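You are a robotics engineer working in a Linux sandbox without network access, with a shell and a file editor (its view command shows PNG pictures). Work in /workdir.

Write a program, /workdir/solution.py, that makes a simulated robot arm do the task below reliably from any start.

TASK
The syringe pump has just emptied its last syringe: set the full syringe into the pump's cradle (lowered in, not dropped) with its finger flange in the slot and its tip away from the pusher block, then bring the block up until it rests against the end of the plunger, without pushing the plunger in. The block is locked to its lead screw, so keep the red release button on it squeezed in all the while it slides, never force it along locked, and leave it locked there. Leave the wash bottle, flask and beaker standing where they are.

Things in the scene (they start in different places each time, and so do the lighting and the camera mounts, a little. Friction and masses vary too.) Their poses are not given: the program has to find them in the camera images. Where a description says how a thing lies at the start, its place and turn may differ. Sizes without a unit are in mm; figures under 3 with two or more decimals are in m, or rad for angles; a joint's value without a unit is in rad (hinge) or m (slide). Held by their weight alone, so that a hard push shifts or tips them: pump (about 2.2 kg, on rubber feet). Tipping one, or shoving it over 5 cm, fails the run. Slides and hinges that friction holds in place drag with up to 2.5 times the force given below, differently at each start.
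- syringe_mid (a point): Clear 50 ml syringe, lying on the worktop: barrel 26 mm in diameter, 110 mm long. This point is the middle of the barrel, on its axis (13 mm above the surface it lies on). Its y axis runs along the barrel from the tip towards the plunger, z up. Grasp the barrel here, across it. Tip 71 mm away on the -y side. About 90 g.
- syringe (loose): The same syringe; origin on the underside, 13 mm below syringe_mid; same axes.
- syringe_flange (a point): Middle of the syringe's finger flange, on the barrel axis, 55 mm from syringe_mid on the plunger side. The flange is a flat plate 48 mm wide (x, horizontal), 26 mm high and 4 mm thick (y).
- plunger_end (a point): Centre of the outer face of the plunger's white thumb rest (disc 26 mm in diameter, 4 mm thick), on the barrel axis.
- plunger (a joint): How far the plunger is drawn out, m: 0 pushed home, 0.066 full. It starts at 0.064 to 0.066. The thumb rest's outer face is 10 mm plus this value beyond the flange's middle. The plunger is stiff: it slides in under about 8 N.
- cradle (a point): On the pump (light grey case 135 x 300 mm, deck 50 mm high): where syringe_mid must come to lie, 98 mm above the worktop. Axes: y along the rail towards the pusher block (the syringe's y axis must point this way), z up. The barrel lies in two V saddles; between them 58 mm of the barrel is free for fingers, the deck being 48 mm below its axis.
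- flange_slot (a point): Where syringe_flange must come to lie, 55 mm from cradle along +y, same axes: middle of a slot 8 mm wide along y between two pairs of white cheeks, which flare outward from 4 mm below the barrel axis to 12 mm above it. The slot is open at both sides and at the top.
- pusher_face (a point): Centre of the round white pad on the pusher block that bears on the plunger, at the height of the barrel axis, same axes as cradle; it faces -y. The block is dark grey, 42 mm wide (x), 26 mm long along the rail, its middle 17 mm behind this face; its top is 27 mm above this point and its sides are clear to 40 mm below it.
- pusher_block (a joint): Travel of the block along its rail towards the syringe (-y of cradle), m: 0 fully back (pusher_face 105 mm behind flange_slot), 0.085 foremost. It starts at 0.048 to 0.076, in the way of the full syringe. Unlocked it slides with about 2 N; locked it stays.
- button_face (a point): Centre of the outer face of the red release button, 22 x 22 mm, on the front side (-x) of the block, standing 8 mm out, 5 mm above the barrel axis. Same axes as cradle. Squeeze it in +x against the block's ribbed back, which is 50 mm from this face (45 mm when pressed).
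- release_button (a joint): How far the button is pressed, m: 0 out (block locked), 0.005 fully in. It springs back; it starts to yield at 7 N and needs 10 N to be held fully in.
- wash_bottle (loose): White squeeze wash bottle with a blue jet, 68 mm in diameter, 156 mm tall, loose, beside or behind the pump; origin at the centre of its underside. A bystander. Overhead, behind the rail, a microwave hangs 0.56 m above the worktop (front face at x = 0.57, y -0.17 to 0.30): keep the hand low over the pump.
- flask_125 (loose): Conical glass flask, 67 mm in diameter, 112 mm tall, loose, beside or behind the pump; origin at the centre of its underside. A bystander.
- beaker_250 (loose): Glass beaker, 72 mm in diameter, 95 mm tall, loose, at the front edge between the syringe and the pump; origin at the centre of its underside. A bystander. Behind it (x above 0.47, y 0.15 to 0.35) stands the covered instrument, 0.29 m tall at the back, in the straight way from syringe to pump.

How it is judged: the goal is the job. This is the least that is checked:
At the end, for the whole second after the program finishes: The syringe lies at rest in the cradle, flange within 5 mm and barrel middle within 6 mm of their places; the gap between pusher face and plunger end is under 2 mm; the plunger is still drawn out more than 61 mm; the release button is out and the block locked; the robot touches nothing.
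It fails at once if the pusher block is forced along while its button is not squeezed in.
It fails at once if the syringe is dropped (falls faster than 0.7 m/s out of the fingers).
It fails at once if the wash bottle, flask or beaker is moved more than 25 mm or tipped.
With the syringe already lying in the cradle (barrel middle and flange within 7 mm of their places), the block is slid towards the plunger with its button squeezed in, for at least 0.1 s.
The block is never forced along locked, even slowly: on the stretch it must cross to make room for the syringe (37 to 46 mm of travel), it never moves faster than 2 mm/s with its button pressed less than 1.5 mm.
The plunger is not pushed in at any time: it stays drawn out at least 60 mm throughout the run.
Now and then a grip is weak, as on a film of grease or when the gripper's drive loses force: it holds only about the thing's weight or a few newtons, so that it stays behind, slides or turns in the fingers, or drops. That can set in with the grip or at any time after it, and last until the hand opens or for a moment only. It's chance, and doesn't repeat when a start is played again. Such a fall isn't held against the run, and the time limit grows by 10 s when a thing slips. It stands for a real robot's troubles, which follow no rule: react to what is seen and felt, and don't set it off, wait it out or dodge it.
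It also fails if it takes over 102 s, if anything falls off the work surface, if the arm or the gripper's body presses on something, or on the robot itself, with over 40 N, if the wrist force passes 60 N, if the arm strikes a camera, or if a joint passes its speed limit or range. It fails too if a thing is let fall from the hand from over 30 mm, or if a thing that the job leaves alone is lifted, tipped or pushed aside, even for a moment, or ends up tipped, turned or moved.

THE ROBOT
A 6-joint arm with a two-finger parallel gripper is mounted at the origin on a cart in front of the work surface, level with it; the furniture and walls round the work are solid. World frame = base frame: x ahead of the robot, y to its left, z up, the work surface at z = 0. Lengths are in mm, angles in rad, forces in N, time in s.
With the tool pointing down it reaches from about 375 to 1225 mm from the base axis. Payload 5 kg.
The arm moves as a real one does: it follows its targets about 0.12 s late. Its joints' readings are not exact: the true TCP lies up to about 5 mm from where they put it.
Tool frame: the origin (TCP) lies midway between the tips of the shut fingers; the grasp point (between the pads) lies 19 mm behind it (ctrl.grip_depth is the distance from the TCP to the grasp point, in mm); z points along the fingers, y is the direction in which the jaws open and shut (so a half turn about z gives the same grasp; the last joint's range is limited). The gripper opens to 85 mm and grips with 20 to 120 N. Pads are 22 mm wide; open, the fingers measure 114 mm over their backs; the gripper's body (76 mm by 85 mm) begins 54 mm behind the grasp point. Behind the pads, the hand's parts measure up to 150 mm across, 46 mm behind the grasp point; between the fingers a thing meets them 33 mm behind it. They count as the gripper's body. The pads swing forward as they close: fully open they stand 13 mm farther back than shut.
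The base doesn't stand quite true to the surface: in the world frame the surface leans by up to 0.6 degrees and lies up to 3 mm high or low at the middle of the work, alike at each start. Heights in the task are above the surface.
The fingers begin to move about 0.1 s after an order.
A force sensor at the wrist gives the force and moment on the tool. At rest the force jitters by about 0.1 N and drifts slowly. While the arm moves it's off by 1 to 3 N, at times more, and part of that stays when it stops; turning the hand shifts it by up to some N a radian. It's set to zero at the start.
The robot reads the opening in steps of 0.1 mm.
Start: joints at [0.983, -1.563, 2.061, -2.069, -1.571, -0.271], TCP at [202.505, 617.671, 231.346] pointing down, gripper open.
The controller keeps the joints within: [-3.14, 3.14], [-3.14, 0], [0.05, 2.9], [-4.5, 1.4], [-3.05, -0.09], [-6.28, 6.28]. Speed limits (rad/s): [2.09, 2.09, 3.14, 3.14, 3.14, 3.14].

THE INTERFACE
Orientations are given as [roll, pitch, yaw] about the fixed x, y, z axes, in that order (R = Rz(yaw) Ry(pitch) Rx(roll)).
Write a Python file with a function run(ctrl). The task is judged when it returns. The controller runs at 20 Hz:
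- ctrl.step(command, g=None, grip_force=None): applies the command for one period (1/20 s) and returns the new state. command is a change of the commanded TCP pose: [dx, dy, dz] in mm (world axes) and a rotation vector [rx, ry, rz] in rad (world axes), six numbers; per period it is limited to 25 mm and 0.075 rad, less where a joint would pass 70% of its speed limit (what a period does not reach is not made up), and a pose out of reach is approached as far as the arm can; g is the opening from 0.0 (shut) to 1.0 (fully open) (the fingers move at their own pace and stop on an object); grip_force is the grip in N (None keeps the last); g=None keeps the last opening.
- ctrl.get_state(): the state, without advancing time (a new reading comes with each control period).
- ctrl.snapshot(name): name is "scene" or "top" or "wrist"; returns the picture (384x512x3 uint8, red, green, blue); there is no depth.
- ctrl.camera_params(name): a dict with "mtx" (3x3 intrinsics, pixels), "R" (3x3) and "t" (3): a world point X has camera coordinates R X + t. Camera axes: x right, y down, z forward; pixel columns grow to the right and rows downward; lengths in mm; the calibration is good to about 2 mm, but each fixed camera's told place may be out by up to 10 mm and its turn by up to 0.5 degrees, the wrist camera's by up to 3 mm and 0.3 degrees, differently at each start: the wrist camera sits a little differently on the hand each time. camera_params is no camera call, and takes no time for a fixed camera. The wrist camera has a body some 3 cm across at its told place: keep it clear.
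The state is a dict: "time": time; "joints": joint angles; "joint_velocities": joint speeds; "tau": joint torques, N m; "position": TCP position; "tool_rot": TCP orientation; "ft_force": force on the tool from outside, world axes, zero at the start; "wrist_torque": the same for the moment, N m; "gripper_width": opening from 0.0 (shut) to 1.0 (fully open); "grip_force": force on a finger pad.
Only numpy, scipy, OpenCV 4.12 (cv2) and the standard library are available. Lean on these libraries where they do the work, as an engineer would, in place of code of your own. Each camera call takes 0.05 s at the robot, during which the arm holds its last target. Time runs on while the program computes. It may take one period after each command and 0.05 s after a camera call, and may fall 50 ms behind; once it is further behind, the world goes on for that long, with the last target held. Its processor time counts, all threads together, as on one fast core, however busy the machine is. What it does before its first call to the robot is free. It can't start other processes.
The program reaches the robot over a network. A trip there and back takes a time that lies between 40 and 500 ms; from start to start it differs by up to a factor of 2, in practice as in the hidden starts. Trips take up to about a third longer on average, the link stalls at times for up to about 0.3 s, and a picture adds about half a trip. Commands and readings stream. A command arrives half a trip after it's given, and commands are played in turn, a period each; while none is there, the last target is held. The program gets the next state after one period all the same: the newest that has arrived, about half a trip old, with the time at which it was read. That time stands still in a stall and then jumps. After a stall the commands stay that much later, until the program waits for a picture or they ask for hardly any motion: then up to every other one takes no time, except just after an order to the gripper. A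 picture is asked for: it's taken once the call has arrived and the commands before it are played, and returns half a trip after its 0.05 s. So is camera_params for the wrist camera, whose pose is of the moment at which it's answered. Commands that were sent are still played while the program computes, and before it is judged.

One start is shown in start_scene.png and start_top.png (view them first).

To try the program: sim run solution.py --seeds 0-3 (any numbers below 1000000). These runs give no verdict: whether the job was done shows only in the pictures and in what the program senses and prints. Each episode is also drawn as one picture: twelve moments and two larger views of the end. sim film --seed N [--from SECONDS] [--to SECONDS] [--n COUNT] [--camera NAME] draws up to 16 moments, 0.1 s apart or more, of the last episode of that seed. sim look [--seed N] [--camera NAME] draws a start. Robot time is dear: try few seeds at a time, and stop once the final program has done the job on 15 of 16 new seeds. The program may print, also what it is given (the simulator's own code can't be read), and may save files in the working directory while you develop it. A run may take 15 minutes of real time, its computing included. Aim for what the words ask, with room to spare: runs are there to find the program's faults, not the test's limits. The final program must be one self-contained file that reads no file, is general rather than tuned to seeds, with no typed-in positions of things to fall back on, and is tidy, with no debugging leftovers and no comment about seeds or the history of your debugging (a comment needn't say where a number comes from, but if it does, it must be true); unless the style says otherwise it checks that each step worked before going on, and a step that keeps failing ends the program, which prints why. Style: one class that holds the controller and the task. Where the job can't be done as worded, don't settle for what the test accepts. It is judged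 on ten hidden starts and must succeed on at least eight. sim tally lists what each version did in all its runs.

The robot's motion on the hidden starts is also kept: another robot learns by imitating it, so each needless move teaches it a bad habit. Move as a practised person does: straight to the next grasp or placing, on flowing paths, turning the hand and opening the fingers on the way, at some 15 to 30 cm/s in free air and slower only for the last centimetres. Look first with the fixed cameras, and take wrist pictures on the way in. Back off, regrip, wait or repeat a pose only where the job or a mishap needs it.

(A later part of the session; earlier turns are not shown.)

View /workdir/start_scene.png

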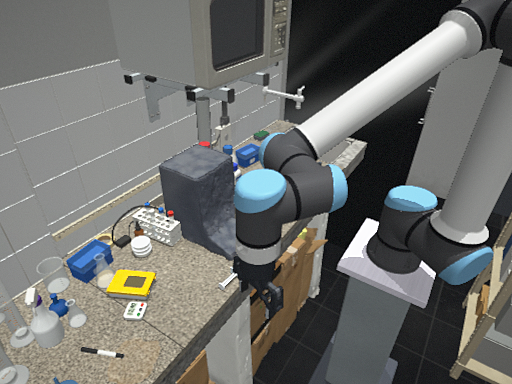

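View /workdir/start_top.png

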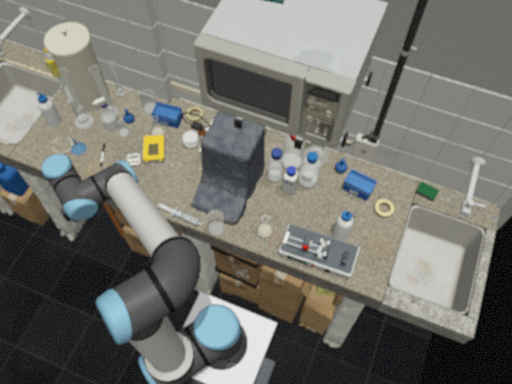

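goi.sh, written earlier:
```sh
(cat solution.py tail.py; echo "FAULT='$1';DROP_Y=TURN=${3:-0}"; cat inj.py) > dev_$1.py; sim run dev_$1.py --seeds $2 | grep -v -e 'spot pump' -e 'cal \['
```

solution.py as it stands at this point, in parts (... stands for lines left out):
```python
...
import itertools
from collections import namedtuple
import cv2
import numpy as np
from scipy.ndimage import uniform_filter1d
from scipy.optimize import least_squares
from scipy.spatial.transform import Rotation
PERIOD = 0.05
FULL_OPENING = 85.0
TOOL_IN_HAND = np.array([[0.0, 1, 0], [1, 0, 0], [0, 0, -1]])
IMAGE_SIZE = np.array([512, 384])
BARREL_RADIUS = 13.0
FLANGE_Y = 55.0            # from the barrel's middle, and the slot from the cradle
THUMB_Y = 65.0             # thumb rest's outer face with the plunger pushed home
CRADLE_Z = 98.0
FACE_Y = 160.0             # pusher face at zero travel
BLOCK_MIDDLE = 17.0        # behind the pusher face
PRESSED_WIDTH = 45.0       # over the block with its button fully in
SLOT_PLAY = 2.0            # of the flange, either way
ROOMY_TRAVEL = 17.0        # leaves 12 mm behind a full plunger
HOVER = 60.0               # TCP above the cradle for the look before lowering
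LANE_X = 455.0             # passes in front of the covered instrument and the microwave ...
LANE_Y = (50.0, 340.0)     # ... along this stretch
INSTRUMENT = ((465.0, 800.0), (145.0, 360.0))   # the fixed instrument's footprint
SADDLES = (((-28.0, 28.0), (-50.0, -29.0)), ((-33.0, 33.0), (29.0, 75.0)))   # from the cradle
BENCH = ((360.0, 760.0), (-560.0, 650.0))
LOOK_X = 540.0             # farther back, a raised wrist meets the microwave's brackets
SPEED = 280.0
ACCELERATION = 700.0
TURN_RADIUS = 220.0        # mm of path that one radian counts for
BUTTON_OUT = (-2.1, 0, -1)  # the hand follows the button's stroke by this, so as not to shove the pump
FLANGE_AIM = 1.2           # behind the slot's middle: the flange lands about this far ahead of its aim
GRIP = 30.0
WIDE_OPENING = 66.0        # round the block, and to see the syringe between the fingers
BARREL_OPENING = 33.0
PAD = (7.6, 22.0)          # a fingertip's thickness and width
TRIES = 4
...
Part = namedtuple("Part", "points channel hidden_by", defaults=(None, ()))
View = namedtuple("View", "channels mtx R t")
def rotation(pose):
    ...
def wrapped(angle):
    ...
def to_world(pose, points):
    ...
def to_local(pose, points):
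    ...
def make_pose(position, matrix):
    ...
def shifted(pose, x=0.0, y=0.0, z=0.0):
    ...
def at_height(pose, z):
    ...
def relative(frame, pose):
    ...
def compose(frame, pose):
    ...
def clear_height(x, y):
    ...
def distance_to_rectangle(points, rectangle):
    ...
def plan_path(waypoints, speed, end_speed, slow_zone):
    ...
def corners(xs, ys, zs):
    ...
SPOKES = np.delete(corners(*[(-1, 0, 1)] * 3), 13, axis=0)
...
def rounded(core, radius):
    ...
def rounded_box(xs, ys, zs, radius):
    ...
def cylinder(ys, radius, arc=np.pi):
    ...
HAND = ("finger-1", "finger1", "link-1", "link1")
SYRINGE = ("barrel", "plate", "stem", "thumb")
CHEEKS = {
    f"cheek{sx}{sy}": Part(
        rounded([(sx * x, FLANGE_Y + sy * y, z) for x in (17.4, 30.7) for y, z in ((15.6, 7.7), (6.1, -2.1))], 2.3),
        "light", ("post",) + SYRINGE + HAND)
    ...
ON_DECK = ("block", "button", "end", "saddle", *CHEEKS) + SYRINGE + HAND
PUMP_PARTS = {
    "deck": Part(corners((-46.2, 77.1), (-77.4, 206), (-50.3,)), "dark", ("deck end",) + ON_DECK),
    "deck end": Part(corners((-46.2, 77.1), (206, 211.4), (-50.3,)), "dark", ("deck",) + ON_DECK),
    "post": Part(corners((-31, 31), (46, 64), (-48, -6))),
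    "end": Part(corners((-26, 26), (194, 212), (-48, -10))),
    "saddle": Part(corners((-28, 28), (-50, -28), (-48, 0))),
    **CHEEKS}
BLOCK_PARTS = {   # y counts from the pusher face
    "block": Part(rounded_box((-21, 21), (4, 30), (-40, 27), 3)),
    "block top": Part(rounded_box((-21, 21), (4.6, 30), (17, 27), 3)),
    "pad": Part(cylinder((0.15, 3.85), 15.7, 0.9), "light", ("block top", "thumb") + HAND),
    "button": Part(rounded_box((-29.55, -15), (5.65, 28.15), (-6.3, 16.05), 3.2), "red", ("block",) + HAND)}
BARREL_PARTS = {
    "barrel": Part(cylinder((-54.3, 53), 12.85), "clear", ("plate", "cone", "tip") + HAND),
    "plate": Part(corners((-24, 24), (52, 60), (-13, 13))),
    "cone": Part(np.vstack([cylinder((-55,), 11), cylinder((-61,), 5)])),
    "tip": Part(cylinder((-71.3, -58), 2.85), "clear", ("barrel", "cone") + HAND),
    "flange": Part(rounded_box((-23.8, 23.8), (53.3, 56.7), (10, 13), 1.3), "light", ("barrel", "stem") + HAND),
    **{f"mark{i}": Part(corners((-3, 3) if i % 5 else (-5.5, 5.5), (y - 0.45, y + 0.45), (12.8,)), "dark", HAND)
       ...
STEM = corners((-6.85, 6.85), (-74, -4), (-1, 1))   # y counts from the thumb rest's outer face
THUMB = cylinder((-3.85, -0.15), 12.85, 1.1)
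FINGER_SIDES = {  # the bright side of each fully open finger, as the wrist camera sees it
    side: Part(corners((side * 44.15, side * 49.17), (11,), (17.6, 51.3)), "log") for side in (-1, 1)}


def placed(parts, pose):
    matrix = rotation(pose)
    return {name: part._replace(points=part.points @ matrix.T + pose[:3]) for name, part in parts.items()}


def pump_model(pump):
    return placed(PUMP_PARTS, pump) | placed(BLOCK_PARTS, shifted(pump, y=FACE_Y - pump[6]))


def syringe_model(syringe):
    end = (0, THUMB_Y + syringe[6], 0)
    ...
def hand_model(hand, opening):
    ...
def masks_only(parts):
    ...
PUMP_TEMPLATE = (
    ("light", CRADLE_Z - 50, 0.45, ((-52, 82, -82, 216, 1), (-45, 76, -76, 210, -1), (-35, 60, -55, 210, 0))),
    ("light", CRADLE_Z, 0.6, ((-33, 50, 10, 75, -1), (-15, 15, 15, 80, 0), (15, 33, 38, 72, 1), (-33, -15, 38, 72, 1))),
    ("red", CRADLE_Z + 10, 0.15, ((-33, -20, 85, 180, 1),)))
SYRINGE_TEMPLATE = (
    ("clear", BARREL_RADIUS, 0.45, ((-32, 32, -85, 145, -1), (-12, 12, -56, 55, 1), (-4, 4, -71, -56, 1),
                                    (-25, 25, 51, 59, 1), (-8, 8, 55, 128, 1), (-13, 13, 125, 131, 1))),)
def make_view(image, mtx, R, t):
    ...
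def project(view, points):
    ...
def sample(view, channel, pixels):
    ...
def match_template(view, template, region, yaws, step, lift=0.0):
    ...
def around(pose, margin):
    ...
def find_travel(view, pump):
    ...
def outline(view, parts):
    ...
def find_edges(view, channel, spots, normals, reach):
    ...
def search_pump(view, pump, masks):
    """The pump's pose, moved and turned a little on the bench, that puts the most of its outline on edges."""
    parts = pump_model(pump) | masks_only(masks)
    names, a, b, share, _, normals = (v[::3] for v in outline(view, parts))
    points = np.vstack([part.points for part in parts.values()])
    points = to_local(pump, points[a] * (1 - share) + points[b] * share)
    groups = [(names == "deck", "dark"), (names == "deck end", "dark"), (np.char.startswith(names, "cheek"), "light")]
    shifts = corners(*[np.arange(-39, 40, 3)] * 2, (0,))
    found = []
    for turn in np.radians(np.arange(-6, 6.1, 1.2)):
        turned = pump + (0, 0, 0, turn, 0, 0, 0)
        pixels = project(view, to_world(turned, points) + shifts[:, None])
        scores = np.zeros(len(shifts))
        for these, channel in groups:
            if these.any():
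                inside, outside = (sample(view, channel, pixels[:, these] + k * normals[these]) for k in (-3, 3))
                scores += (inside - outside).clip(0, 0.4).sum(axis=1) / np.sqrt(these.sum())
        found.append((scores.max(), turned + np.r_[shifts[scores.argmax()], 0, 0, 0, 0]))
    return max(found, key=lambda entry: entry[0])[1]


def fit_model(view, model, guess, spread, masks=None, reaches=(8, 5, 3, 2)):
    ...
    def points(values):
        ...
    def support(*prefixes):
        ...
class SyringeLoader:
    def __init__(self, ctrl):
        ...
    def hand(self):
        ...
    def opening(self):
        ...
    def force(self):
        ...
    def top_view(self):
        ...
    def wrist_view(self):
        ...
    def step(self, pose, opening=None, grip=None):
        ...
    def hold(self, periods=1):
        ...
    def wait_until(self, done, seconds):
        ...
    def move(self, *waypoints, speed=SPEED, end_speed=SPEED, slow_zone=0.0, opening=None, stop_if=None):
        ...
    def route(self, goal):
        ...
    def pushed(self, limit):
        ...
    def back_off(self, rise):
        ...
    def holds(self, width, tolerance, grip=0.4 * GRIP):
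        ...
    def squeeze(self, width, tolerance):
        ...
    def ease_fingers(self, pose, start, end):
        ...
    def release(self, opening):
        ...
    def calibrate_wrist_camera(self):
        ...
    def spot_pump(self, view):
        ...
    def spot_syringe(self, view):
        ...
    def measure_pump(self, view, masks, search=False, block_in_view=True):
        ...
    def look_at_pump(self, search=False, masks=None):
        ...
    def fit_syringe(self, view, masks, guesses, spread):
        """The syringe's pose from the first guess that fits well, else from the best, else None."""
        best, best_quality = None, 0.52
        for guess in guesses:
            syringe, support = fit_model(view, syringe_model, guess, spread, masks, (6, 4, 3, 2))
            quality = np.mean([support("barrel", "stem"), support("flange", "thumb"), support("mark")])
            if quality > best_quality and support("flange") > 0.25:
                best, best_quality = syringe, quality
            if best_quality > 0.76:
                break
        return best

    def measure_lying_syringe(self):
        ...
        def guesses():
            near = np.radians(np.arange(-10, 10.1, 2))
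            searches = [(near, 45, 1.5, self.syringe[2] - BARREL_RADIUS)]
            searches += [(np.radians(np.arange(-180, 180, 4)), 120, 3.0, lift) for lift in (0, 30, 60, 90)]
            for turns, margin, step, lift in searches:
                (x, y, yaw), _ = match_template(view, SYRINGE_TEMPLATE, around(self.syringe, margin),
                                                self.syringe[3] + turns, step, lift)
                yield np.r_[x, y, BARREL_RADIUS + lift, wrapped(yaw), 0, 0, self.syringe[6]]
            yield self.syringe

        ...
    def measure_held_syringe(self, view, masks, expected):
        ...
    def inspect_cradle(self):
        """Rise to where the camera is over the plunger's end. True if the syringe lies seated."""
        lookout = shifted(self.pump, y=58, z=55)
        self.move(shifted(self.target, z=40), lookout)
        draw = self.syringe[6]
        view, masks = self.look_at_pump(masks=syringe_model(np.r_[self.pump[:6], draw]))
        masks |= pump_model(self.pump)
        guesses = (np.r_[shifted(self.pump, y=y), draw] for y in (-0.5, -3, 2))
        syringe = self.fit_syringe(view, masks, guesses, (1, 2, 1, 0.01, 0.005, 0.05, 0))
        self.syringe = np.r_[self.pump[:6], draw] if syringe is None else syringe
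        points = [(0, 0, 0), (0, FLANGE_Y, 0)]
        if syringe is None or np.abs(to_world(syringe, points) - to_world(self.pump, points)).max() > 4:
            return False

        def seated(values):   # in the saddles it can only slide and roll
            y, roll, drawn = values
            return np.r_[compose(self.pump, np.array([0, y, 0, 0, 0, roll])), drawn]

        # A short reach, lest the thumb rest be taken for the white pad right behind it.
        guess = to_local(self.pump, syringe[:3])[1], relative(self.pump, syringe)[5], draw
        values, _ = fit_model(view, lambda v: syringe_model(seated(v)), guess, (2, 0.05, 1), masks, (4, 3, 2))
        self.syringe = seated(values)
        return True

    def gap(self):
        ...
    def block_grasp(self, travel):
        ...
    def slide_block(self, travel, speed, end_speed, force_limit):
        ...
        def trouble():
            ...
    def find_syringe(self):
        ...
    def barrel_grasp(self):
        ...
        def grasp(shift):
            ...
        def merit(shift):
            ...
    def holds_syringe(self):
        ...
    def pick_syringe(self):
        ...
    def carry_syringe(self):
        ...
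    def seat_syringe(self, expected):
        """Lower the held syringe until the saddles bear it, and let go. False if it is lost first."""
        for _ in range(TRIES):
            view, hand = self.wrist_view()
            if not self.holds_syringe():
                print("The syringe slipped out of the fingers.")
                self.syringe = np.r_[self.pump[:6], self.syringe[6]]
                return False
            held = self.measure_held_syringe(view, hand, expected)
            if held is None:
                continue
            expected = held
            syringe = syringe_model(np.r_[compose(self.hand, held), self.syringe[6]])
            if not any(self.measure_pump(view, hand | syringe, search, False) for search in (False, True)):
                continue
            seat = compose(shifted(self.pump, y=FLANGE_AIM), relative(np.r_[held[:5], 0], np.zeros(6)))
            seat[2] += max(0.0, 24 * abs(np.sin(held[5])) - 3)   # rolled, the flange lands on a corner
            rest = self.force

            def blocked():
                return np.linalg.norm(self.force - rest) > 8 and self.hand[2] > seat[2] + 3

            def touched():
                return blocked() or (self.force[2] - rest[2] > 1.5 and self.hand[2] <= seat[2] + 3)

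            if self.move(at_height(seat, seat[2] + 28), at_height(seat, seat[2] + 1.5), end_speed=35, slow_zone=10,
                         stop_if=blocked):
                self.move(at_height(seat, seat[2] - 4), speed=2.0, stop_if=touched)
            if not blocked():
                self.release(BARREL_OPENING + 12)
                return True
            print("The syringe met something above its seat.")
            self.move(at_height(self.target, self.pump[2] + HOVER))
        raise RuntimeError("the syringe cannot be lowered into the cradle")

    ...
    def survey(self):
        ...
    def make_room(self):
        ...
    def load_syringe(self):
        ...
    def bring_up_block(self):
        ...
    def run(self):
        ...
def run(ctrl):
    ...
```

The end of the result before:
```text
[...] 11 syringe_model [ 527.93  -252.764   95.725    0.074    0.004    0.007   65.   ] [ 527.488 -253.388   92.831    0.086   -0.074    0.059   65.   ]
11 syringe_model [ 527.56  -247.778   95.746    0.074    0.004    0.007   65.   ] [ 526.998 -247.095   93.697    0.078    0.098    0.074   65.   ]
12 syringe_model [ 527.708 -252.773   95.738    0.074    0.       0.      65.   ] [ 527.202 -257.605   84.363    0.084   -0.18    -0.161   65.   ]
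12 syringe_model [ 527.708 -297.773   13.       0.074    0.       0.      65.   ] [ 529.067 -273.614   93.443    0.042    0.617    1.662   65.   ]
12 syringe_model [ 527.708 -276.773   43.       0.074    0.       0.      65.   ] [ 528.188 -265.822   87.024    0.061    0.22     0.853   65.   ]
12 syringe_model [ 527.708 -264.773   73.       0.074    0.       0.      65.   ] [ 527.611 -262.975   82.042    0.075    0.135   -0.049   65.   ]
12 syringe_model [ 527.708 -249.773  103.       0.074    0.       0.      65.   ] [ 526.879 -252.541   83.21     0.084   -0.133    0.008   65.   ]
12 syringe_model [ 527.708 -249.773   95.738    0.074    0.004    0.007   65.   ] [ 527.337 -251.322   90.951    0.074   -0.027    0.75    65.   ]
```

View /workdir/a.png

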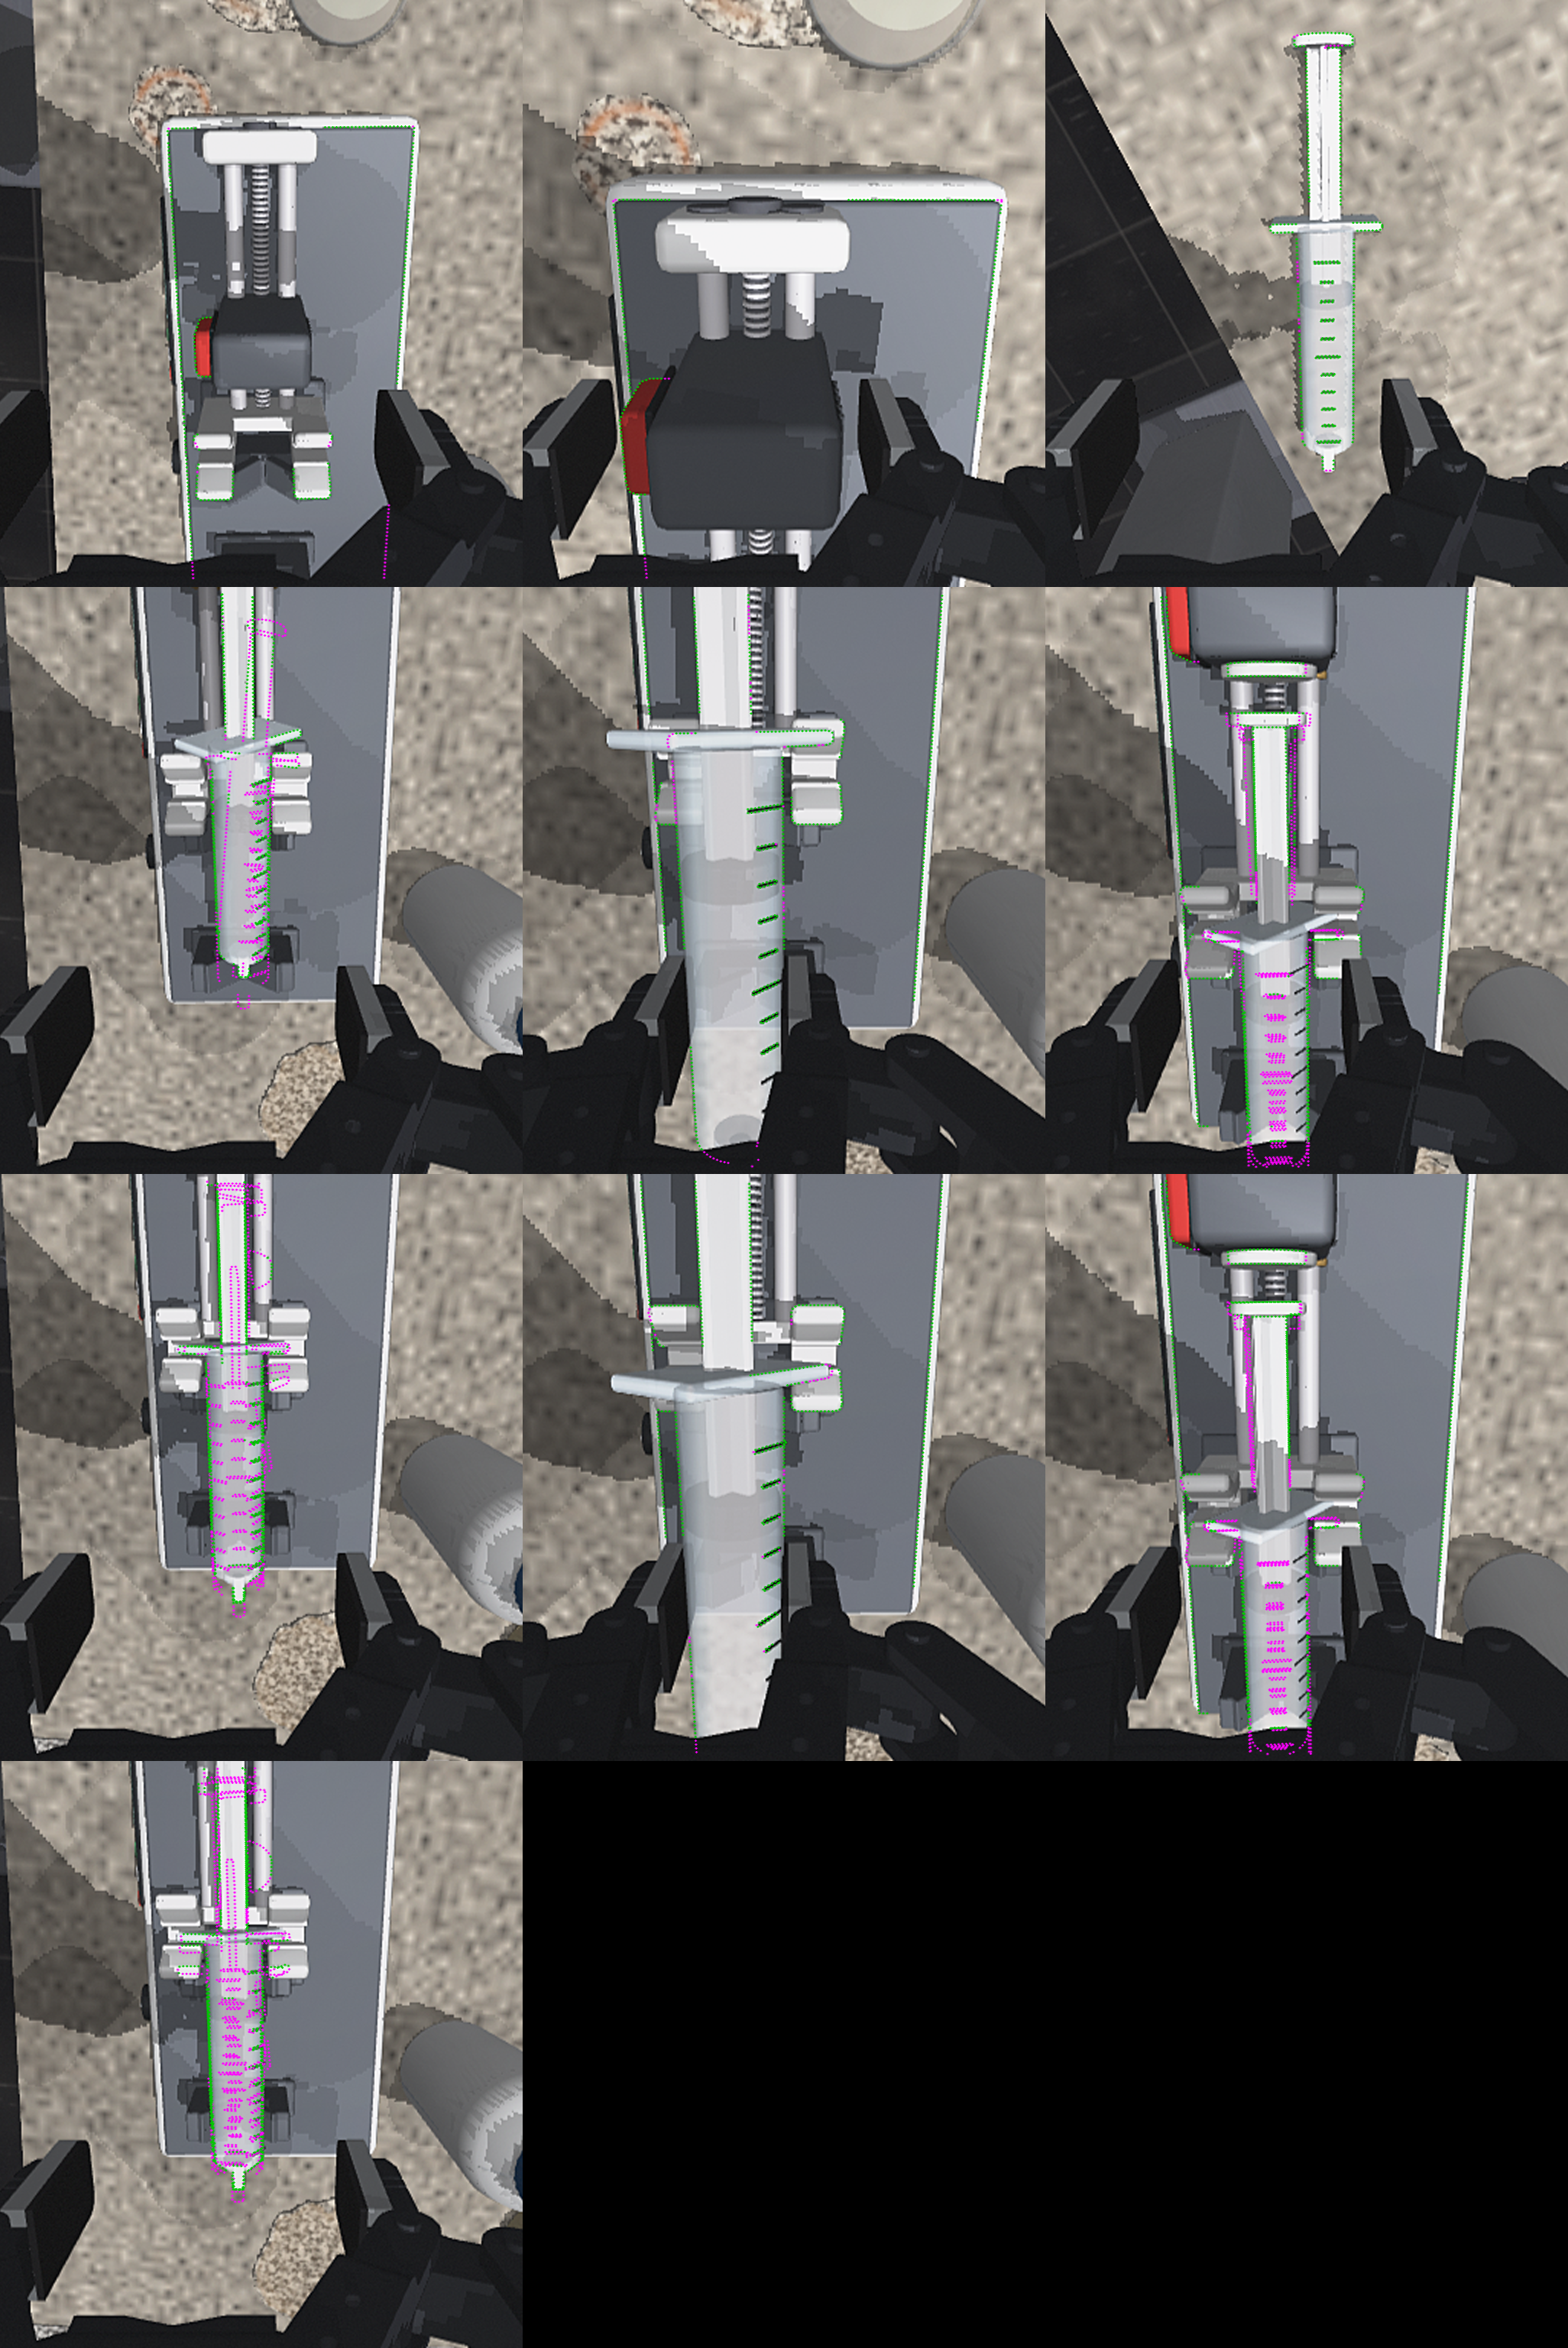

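```bash
cd /workdir && python3 - <<'E'
s=open('solution.py').read()
s=s.replace('''            seat[2] += max(0.0, 24 * abs(np.sin(held[5])) - 3)   # rolled, the flange lands on a corner
''','')
s=s.replace('''            for turns, margin, step, lift in searches:
                (x, y, yaw), _ = match_template(view, SYRINGE_TEMPLATE, around(self.syringe, margin),
                                                self.syringe[3] + turns, step, lift)
                yield np.r_[x, y, BARREL_RADIUS + lift, wrapped(yaw), 0, 0, self.syringe[6]]
            yield self.syringe
''','''            level = [self.syringe]
            for turns, margin, step, lift in searches:
                (x, y, yaw), _ = match_template(view, SYRINGE_TEMPLATE, around(self.syringe, margin),
                                                self.syringe[3] + turns, step, lift)
                level.append(np.r_[x, y, BARREL_RADIUS + lift, wrapped(yaw), 0, 0, self.syringe[6]])
                yield level[-1]
            for pitch, roll, pose in itertools.product((0, 0.25, -0.25), ROLLS, level):
                if pose[2] > 3 * BARREL_RADIUS:   # fallen on the pump, it may lie askew
                    yield np.r_[pose[:4], pitch, roll, pose[6]]
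''')
s=s.replace('''        guesses = (np.r_[shifted(self.pump, y=y), draw] for y in (-0.5, -3, 2))
''','''        guesses = (np.r_[shifted(self.pump, y=y)[:5], roll, draw] for roll in ROLLS for y in (-0.5, -3, 2))
''')
s=s.replace('''TRIES = 4
''','''ROLLS = (0.0, 0.7, -0.7, 1.4, -1.4)   # about its axis, tried in turn for a syringe on the pump
TRIES = 4
''')
open('solution.py','w').write(s)
E
cat > t_ask.py <<'E'
import pickle,glob,sys,time
import solution
from solution import *
np.set_printoptions(precision=2,suppress=True,linewidth=190,legacy='1.25')
Q=[]
_f=fit_model
def fm(*a,**k):
    v,s=_f(*a,**k); Q.append(np.mean([s("barrel", "stem"), s("flange", "thumb"), s("mark")])*(s('flange')>.25)); return v,s
solution.fit_model=fm
for f,pics in (('d/r_1799225256263.pkl',(6,9,12,2)),('d/r_1799224834837.pkl',(6,7,10,2)),('d/r_1799224763801.pkl',(2,)),('d/r_1799224677102.pkl',(2,)),('d/r_1799224638007.pkl',(2,))):
    o=pickle.load(open(f,'rb'))
    for k in pics:
        a=[x for x in o['fits'] if x['pic']==k][0]; masks={n:Part(*q) for n,q in a['parts'].items() if n in HAND}
        S=SyringeLoader.__new__(SyringeLoader); pump=[x for x in o['fits'] if x['name']=='pump_model'][-1]['v']
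        S.syringe=np.r_[o['pics'][k][2]['position'][:2],13,pump[3],0,0,65]
        S.wrist_view=lambda:(make_view(o['pics'][k][1],*a['cam']),masks); Q.clear(); t=time.process_time()
        S.measure_lying_syringe(); print(f[-9:],k,len(Q),'%.2f'%max(Q),'%.1fs'%(time.process_time()-t),None if S.syringe is None else relative(pump,S.syringe))
E
python3 t_ask.py
```

```text
56263.pkl 6 2 0.96 0.2s [ 1.03 25.91  2.85 -0.02  0.27  0.78]
56263.pkl 9 5 0.77 0.5s [-0.19 -0.28 -1.98  0.   -0.01  0.79]
56263.pkl 12 50 0.58 1.2s [-0.41 -1.3  -3.93 -0.   -0.03  0.76]
56263.pkl 2 50 0.33 1.2s None
34837.pkl 6 4 0.95 0.4s [ 0.44 22.29  2.95 -0.01  0.27  0.79]
34837.pkl 7 10 0.95 0.6s [-0.16 21.5   2.49  0.    0.26  0.8 ]
34837.pkl 10 9 0.89 0.5s [-0.12  1.1   9.41  0.    0.22  0.81]
34837.pkl 2 50 0.32 1.2s None
63801.pkl 2 50 0.57 1.1s [-29.21  44.52   7.1    3.07  -0.5    1.39]
77102.pkl 2 50 0.49 1.1s None
38007.pkl 2 50 0.66 1.2s [-35.17   7.34 -45.83  -3.14   0.     1.35]
```

```bash
cd /workdir && sed -i 's/^ROLLS = .*/ROLLS = (0.0, 0.7, -0.7)   # about its axis, tried in turn for a syringe on the pump/' solution.py && python3 t_ask.py && sh goi.sh drop 24 -130 && sh goi.sh drop 26 -200
```

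```text
56263.pkl 6 2 0.96 0.2s [ 1.03 25.91  2.85 -0.02  0.27  0.78]
56263.pkl 9 5 0.77 0.5s [-0.19 -0.28 -1.98  0.   -0.01  0.79]
56263.pkl 12 32 0.58 1.0s [-0.43 -1.8  -5.06  0.   -0.02 -0.68]
56263.pkl 2 32 0.33 1.0s None
34837.pkl 6 4 0.95 0.4s [ 0.44 22.29  2.95 -0.01  0.27  0.79]
34837.pkl 7 10 0.95 0.6s [-0.16 21.5   2.49  0.    0.26  0.8 ]
34837.pkl 10 9 0.89 0.6s [-0.12  1.1   9.41  0.    0.22  0.81]
34837.pkl 2 32 0.32 0.9s None
63801.pkl 2 32 0.49 0.9s None
77102.pkl 2 32 0.34 0.9s None
38007.pkl 2 32 0.66 0.9s [-35.17   7.34 -45.83  -3.14   0.     1.35]
seed 24: ran (32.22 s, 1.38 s of it while the program computed)
  peaks (forces smoothed over 0.04 s; joint_speed as a share of its limit): {'wrist_N': 9.06, 'joint_speed': 0.33}
  printed:
    INJECT drop 16.5833
    The syringe slipped out of the fingers.
    Done: the block rests against the plunger, which is drawn out 65.9 mm.
    log d/r_1799225337811.pkl
seed 24 drawn, picture: /workdir/pics/film_47_24.png
1 run
seed 26: ran (34.21 s, 2.44 s of it while the program computed)
  peaks (forces smoothed over 0.04 s; joint_speed as a share of its limit): {'wrist_N': 10.7, 'joint_speed': 0.37}
  printed:
    INJECT drop 17.8417
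    The syringe slipped out of the fingers.
    Done: the block rests against the plunger, which is drawn out 64.8 mm.
    log d/r_1799225375237.pkl
seed 26 drawn, picture: /workdir/pics/film_48_26.png
1 run
```

```bash
cd /workdir && python3 - <<'E'
s=open('solution.py').read()
s=s.replace('''            if quality > best_quality and support("flange") > 0.25:
''','''            marks_face_up = abs(syringe[5]) < 1.1   # seen edge-on, they would match any edge
            if quality > best_quality and support("flange") > 0.25 and marks_face_up:
''')
open('solution.py','w').write(s)
E
python3 t_ask.py; awk 'length>120' solution.py; python3 -m pyflakes solution.py 2>/dev/null; sim run solution.py --seeds 300-307
```

View /workdir/pics/film_47_24.png

```text
56263.pkl 6 2 0.96 0.1s [ 1.03 25.91  2.85 -0.02  0.27  0.78]
56263.pkl 9 5 0.77 0.4s [-0.19 -0.28 -1.98  0.   -0.01  0.79]
56263.pkl 12 32 0.58 0.9s [-0.43 -1.8  -5.06  0.   -0.02 -0.68]
56263.pkl 2 32 0.33 0.9s None
34837.pkl 6 4 0.95 0.4s [ 0.44 22.29  2.95 -0.01  0.27  0.79]
34837.pkl 7 10 0.95 0.6s [-0.16 21.5   2.49  0.    0.26  0.8 ]
34837.pkl 10 9 0.89 0.6s [-0.12  1.1   9.41  0.    0.22  0.81]
34837.pkl 2 32 0.32 0.9s None
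63801.pkl 2 32 0.49 0.9s None
77102.pkl 2 32 0.34 0.8s None
38007.pkl 2 32 0.66 0.8s None
seed 300: ran (28.39 s, 0.33 s of it while the program computed)
  peaks (forces smoothed over 0.04 s; joint_speed as a share of its limit): {'wrist_N': 14.82, 'joint_speed': 0.35}
  printed:
    Done: the block rests against the plunger, which is drawn out 65.9 mm.
seed 301: ran (27.07 s, 0.35 s of it while the program computed)
  peaks (forces smoothed over 0.04 s; joint_speed as a share of its limit): {'wrist_N': 9.62, 'joint_speed': 0.36}
  printed:
    Done: the block rests against the plunger, which is drawn out 65.7 mm.
seed 302: ran (29.02 s, 0.33 s of it while the program computed)
  peaks (forces smoothed over 0.04 s; joint_speed as a share of its limit): {'wrist_N': 11.41, 'joint_speed': 0.36}
  printed:
    Done: the block rests against the plunger, which is drawn out 64.8 mm.
seed 303: stopped at 3.93 s: the arm or the gripper's body pressed on something with over 40 N (arm wrist2 on mw_bracket_c0) (3.93 s, 0.07 s of it while the program computed)
  peaks (forces smoothed over 0.04 s; joint_speed as a share of its limit): {'wrist_N': 6.4, 'joint_speed': 0.3}
seed 304: ran (27.28 s, 0.33 s of it while the program computed)
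  peaks (forces smoothed over 0.04 s; joint_speed as a share of its limit): {'wrist_N': 10.58, 'joint_speed': 0.38}
  printed:
    Done: the block rests against the plunger, which is drawn out 65.8 mm.
seed 305: ran (27.81 s, 0.34 s of it while the program computed)
  peaks (forces smoothed over 0.04 s; joint_speed as a share of its limit): {'wrist_N': 9.43, 'joint_speed': 0.33}
  printed:
    Done: the block rests against the plunger, which is drawn out 65.6 mm.
seed 306: ran (27.68 s, 0.35 s of it while the program computed)
  peaks (forces smoothed over 0.04 s; joint_speed as a share of its limit): {'wrist_N': 12.31, 'joint_speed': 0.37}
  printed:
    Done: the block rests against the plunger, which is drawn out 66.3 mm.
seed 307: ran (27.96 s, 0.33 s of it while the program computed)
  peaks (forces smoothed over 0.04 s; joint_speed as a share of its limit): {'wrist_N': 14.78, 'joint_speed': 0.37}
  printed:
    Done: the block rests against the plunger, which is drawn out 64.5 mm.
seed 300 drawn, picture: /workdir/pics/film_56_300.png
seed 301 drawn, picture: /workdir/pics/film_56_301.png
seed 302 drawn, picture: /workdir/pics/film_56_302.png
seed 303 drawn, picture: /workdir/pics/film_56_303.png
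seed 304 drawn, picture: /workdir/pics/film_56_304.png
seed 305 drawn, picture: /workdir/pics/film_56_305.png
seed 306 drawn, picture: /workdir/pics/film_56_306.png
seed 307 drawn, picture: /workdir/pics/film_56_307.png
8 run
```

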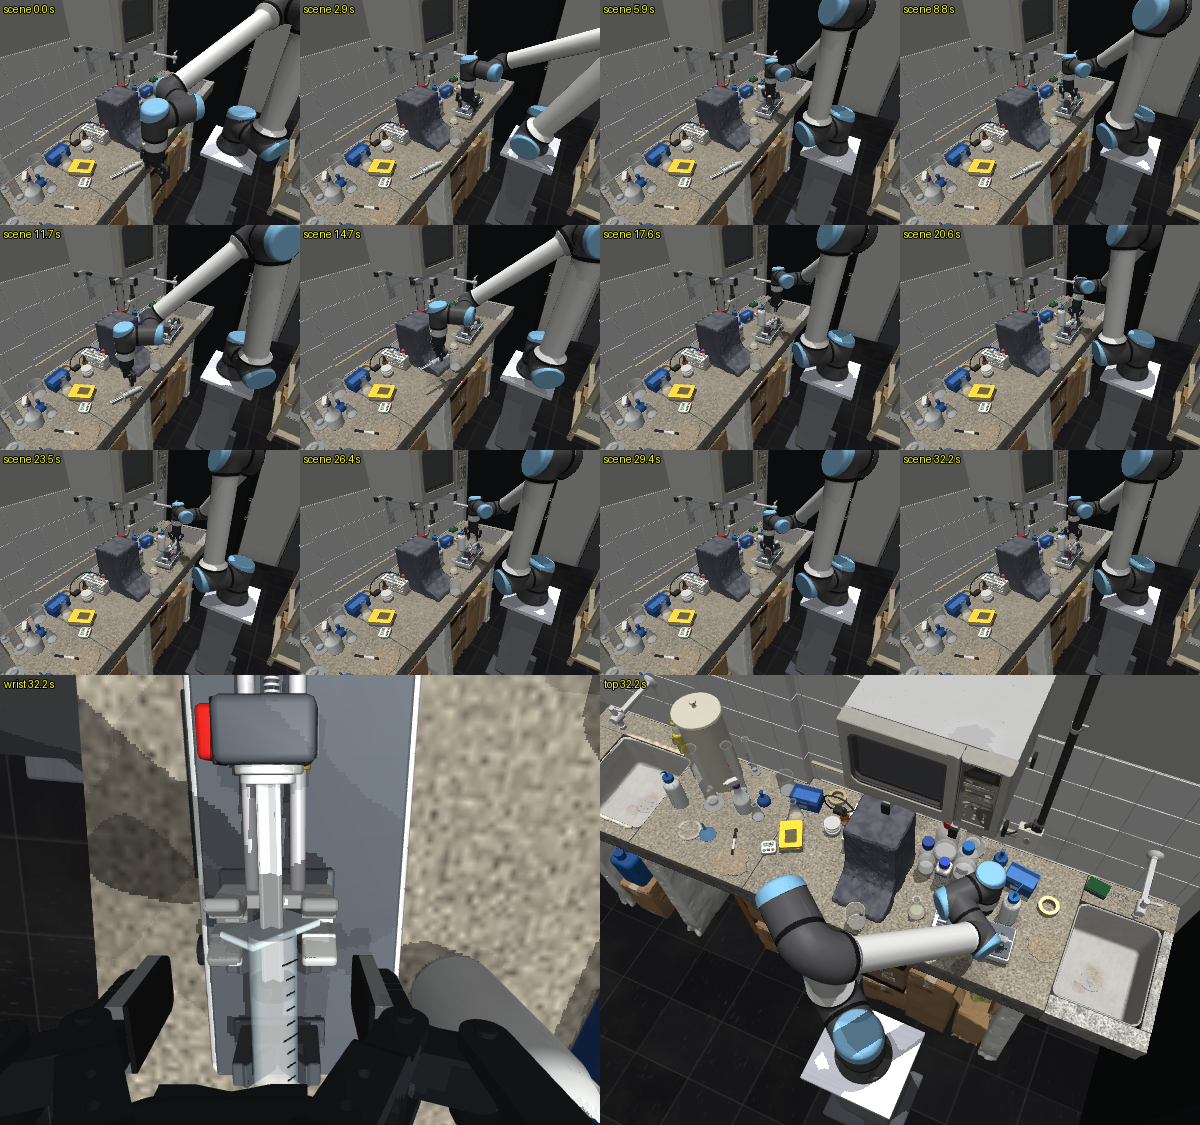

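View /workdir/pics/film_56_303.png

```bash
cd /workdir && sim look --seed 303 --camera top; ls -t pics | head -3; python3 - <<'E'
import pickle,glob,numpy as np
np.set_printoptions(precision=2,suppress=True,linewidth=170)
rows=[]
for f in sorted(glob.glob('d/r_*')):
    o=pickle.load(open(f,'rb'))
    F=[x for x in o['fits'] if x['name']=='pump_model']
    if F: rows.append(np.r_[o['pics'][2][2]['position'],F[-1]['v'][[0,1,3]],F[0]['v'][6]])
r=np.array(rows); print(r[np.argsort(-r[:,0])])
E
```

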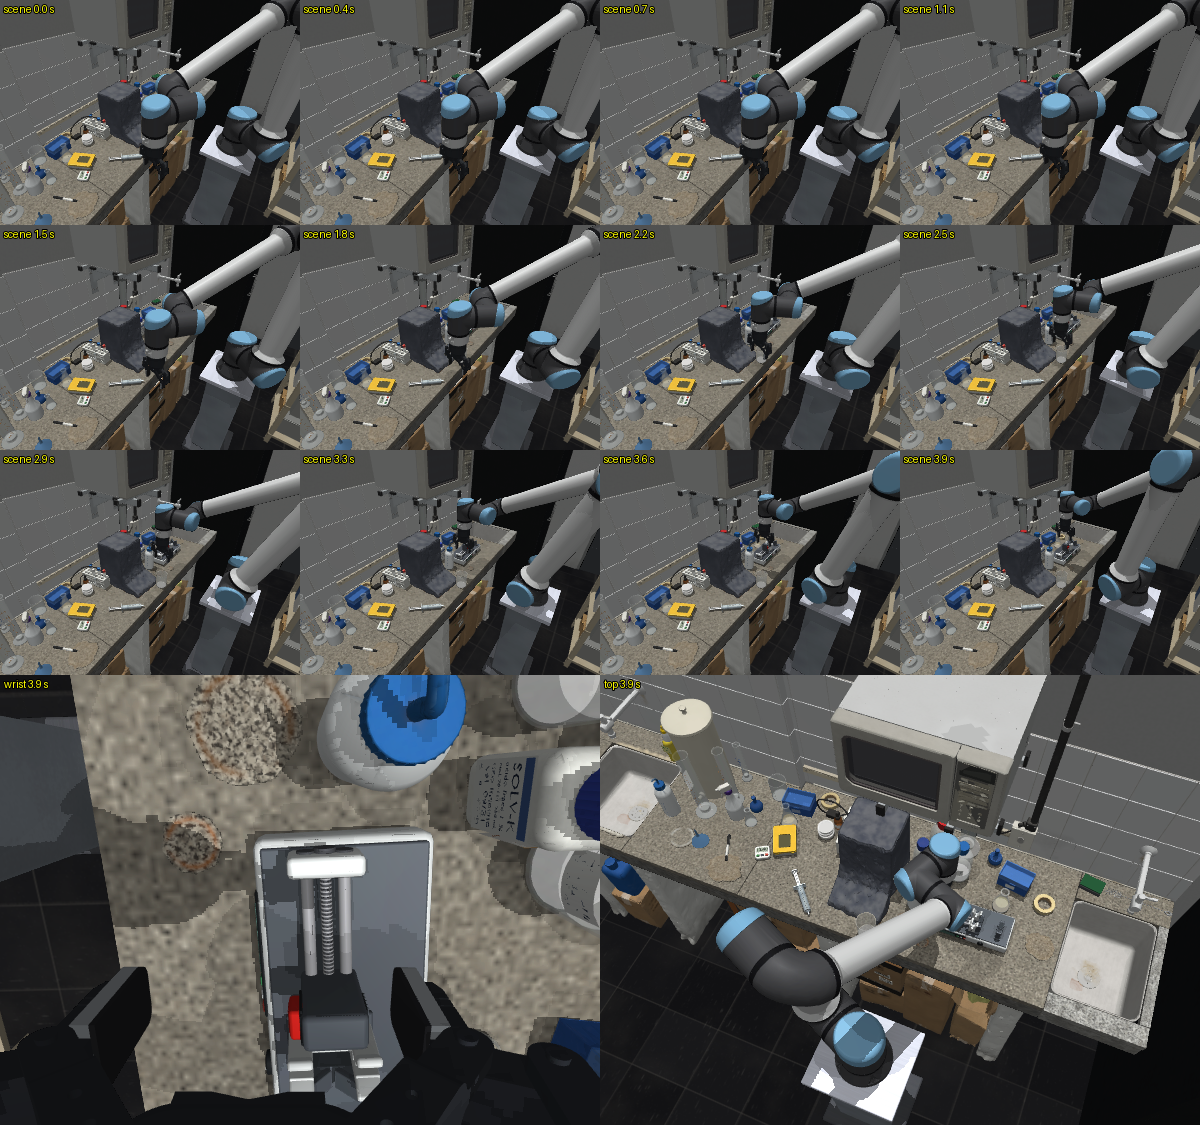

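```text
picture: /workdir/pics/look_134.png
look_134.png
film_56_307.png
film_56_306.png
[[ 571.82 -166.13  194.98  586.17 -297.9     0.23   51.09]
 [ 571.82 -166.13  194.98  586.02 -297.25    0.23   51.09]
 [ 534.8  -215.37  194.98  549.   -326.68    0.09   59.25]
 [ 534.52  -98.85  185.67  560.9  -226.44    0.2    65.93]
 [ 534.51  -98.84  194.98  560.9  -226.49    0.2    65.92]
 [ 533.25 -176.45  194.98  567.31 -312.69    0.22   56.94]
 [ 523.16 -318.94  194.97  520.98 -423.78   -0.03   66.2 ]
 [ 509.46 -265.39  194.98  501.15 -403.98    0.06   53.22]
 [ 508.34 -183.89  194.98  499.54 -312.59   -0.01   56.21]
 [ 508.14 -183.89  194.98  498.06 -312.96   -0.     56.22]
 [ 506.38 -255.43  194.99  520.07 -369.77    0.14   60.86]
 [ 505.53 -284.46  194.98  518.51 -405.65    0.11   50.37]
 [ 505.16 -115.39  194.98  529.46 -271.66    0.08   35.59]
 [ 505.16 -115.39  194.98  527.66 -249.74    0.08   35.59]
 [ 505.16 -115.39  194.98  527.65 -251.32    0.07   60.53]
 [ 505.16 -115.39  194.98  527.71 -249.77    0.07   60.53]
 [ 504.59 -222.36  194.98  526.78 -354.16    0.04   53.82]
 [ 503.34 -284.77  194.98  518.58 -405.14    0.11   50.59]
 [ 501.32 -152.48  194.99  521.69 -251.48    0.22   72.1 ]
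 [ 493.23 -240.91  194.98  482.21 -346.36   -0.06   70.88]
 [ 491.73 -160.9   195.    540.63 -286.7     0.19   51.37]
 [ 491.   -173.13  194.98  485.7  -297.63   -0.06   63.78]
 [ 484.94 -165.79  194.98  494.14 -278.59    0.17   67.96]
 [ 483.44 -250.25  194.97  514.8  -363.      0.15   70.56]
 [ 483.17 -214.96  194.97  482.25 -329.92   -0.05   74.87]
 [ 483.16 -155.92  194.98  466.71 -267.27   -0.04   69.49]
 [ 479.57 -108.14  195.    484.51 -239.75    0.05   53.9 ]
 [ 475.8  -216.44  194.97  495.33 -335.59    0.12   52.28]
 [ 473.39 -209.97  194.99  461.81 -342.12   -0.06   50.7 ]
 [ 470.98 -209.97  194.99  459.32 -341.48   -0.04   51.  ]
 [ 470.13 -280.28  194.98  482.16 -385.81    0.03   65.32]
 [ 468.2  -266.    195.    470.28 -391.87   -0.02   62.14]
 [ 466.01 -260.21  194.98  469.55 -362.95    0.04   75.56]
 [ 463.36 -241.4   194.99  479.14 -365.58    0.04   53.94]
 [ 458.18 -141.95  194.99  462.5  -270.85   -0.02   50.53]
 [ 450.72 -168.6   194.99  473.93 -269.29    0.15   72.17]
 [ 448.17 -138.96  194.98  439.99 -277.99   -0.06   56.47]
 [ 445.86 -205.68  194.99  478.95 -332.07    0.18   48.3 ]
 [ 444.19 -286.41  194.98  466.99 -418.99    0.04   48.  ]
 [ 438.16 -320.91  194.97  440.05 -411.25   -0.06   74.99]]
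```

```bash
cd /workdir && cat util.py | head -30; ls d | head -8; python3 - <<'E'
import pickle,glob,numpy as np,cv2
np.set_printoptions(precision=3,suppress=True,linewidth=170)
o=pickle.load(open(sorted(glob.glob('d/p0*'))[0],'rb')); print(o.keys())
a=cv2.resize(o['top'][0][40:200,190:400,::-1],None,fx=5,fy=5,interpolation=2)
b=cv2.resize(o['scene'][0][20:180,130:340,::-1],None,fx=5,fy=5,interpolation=2)
cv2.imwrite('b.png',np.hstack([a,b]))
for n in('top','scene'): p=o[n][1]; print(n,-p['R'].T@p['t'],p['mtx'][0,0])
def fk(q):
    d=[180.7,0,0,174.15,119.85,116.55];A=[0,-612.7,-571.55,0,0,0];al=[np.pi/2,0,0,np.pi/2,-np.pi/2,0]
    T=np.diag([-1.,-1,1,1]);out=[]
    for i in range(6):
        c,s=np.cos(q[i]),np.sin(q[i]);ca,sa=np.cos(al[i]),np.sin(al[i])
        T=T@np.array([[c,-s*ca,s*sa,A[i]*c],[s,c*ca,-c*sa,A[i]*s],[0,sa,ca,d[i]],[0,0,0,1]]);out.append(T[:3,3])
    return np.array(out)
print(fk([0.983, -1.563, 2.061, -2.069, -1.571, -0.271]))
E
```

View /workdir/b.png

```text
import numpy as np, cv2
def rect(im,p,z,x0,x1,y0,y1,s,grid=None):
    # image: columns = -y, rows = -x
    ys=np.arange(y1,y0,-1/s); xs=np.arange(x1,x0,-1/s)
    Y,X=np.meshgrid(ys,xs)
    P=np.stack([X,Y,np.full_like(X,z)],-1)@p['R'].T+p['t']
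    uv=P@p['mtx'].T; uv=(uv[...,:2]/uv[...,2:]).astype(np.float32)
    o=cv2.remap(im,uv[...,0],uv[...,1],cv2.INTER_CUBIC)
    if grid:
        for x in range(int(np.ceil(x0/grid)*grid),int(x1),grid):
            r=min(int((x1-x)*s),o.shape[0]-1); o[r,::4]=(255,255,0); cv2.putText(o,str(x),(0,r),0,.4,(255,255,0))
        for y in range(int(np.ceil(y0/grid)*grid),int(y1),grid):
            c=min(int((y1-y)*s),o.shape[1]-1); o[::4,c]=(255,255,0); cv2.putText(o,str(y),(c,12),0,.4,(255,255,0))
    return o
inst.pkl
p0_1799222156688.pkl
p0_1799222156753.pkl
p0_1799222156897.pkl
p0_1799222157053.pkl
p1_1799222320425.pkl
r_1799222826410.pkl
r_1799223014178.pkl
dict_keys(['top', 'scene', 'wrist', 's'])
top [-334.349 -277.525 1880.595] 507.5032796903287
scene [ -54.316 1065.89   907.204] 350.45109190431486
[[  0.      0.    180.7  ]
 [  2.649   3.975 793.381]
 [281.094 421.829 520.369]
 [136.172 518.401 520.369]
 [202.633 618.135 520.394]
 [202.666 618.142 403.844]]
```

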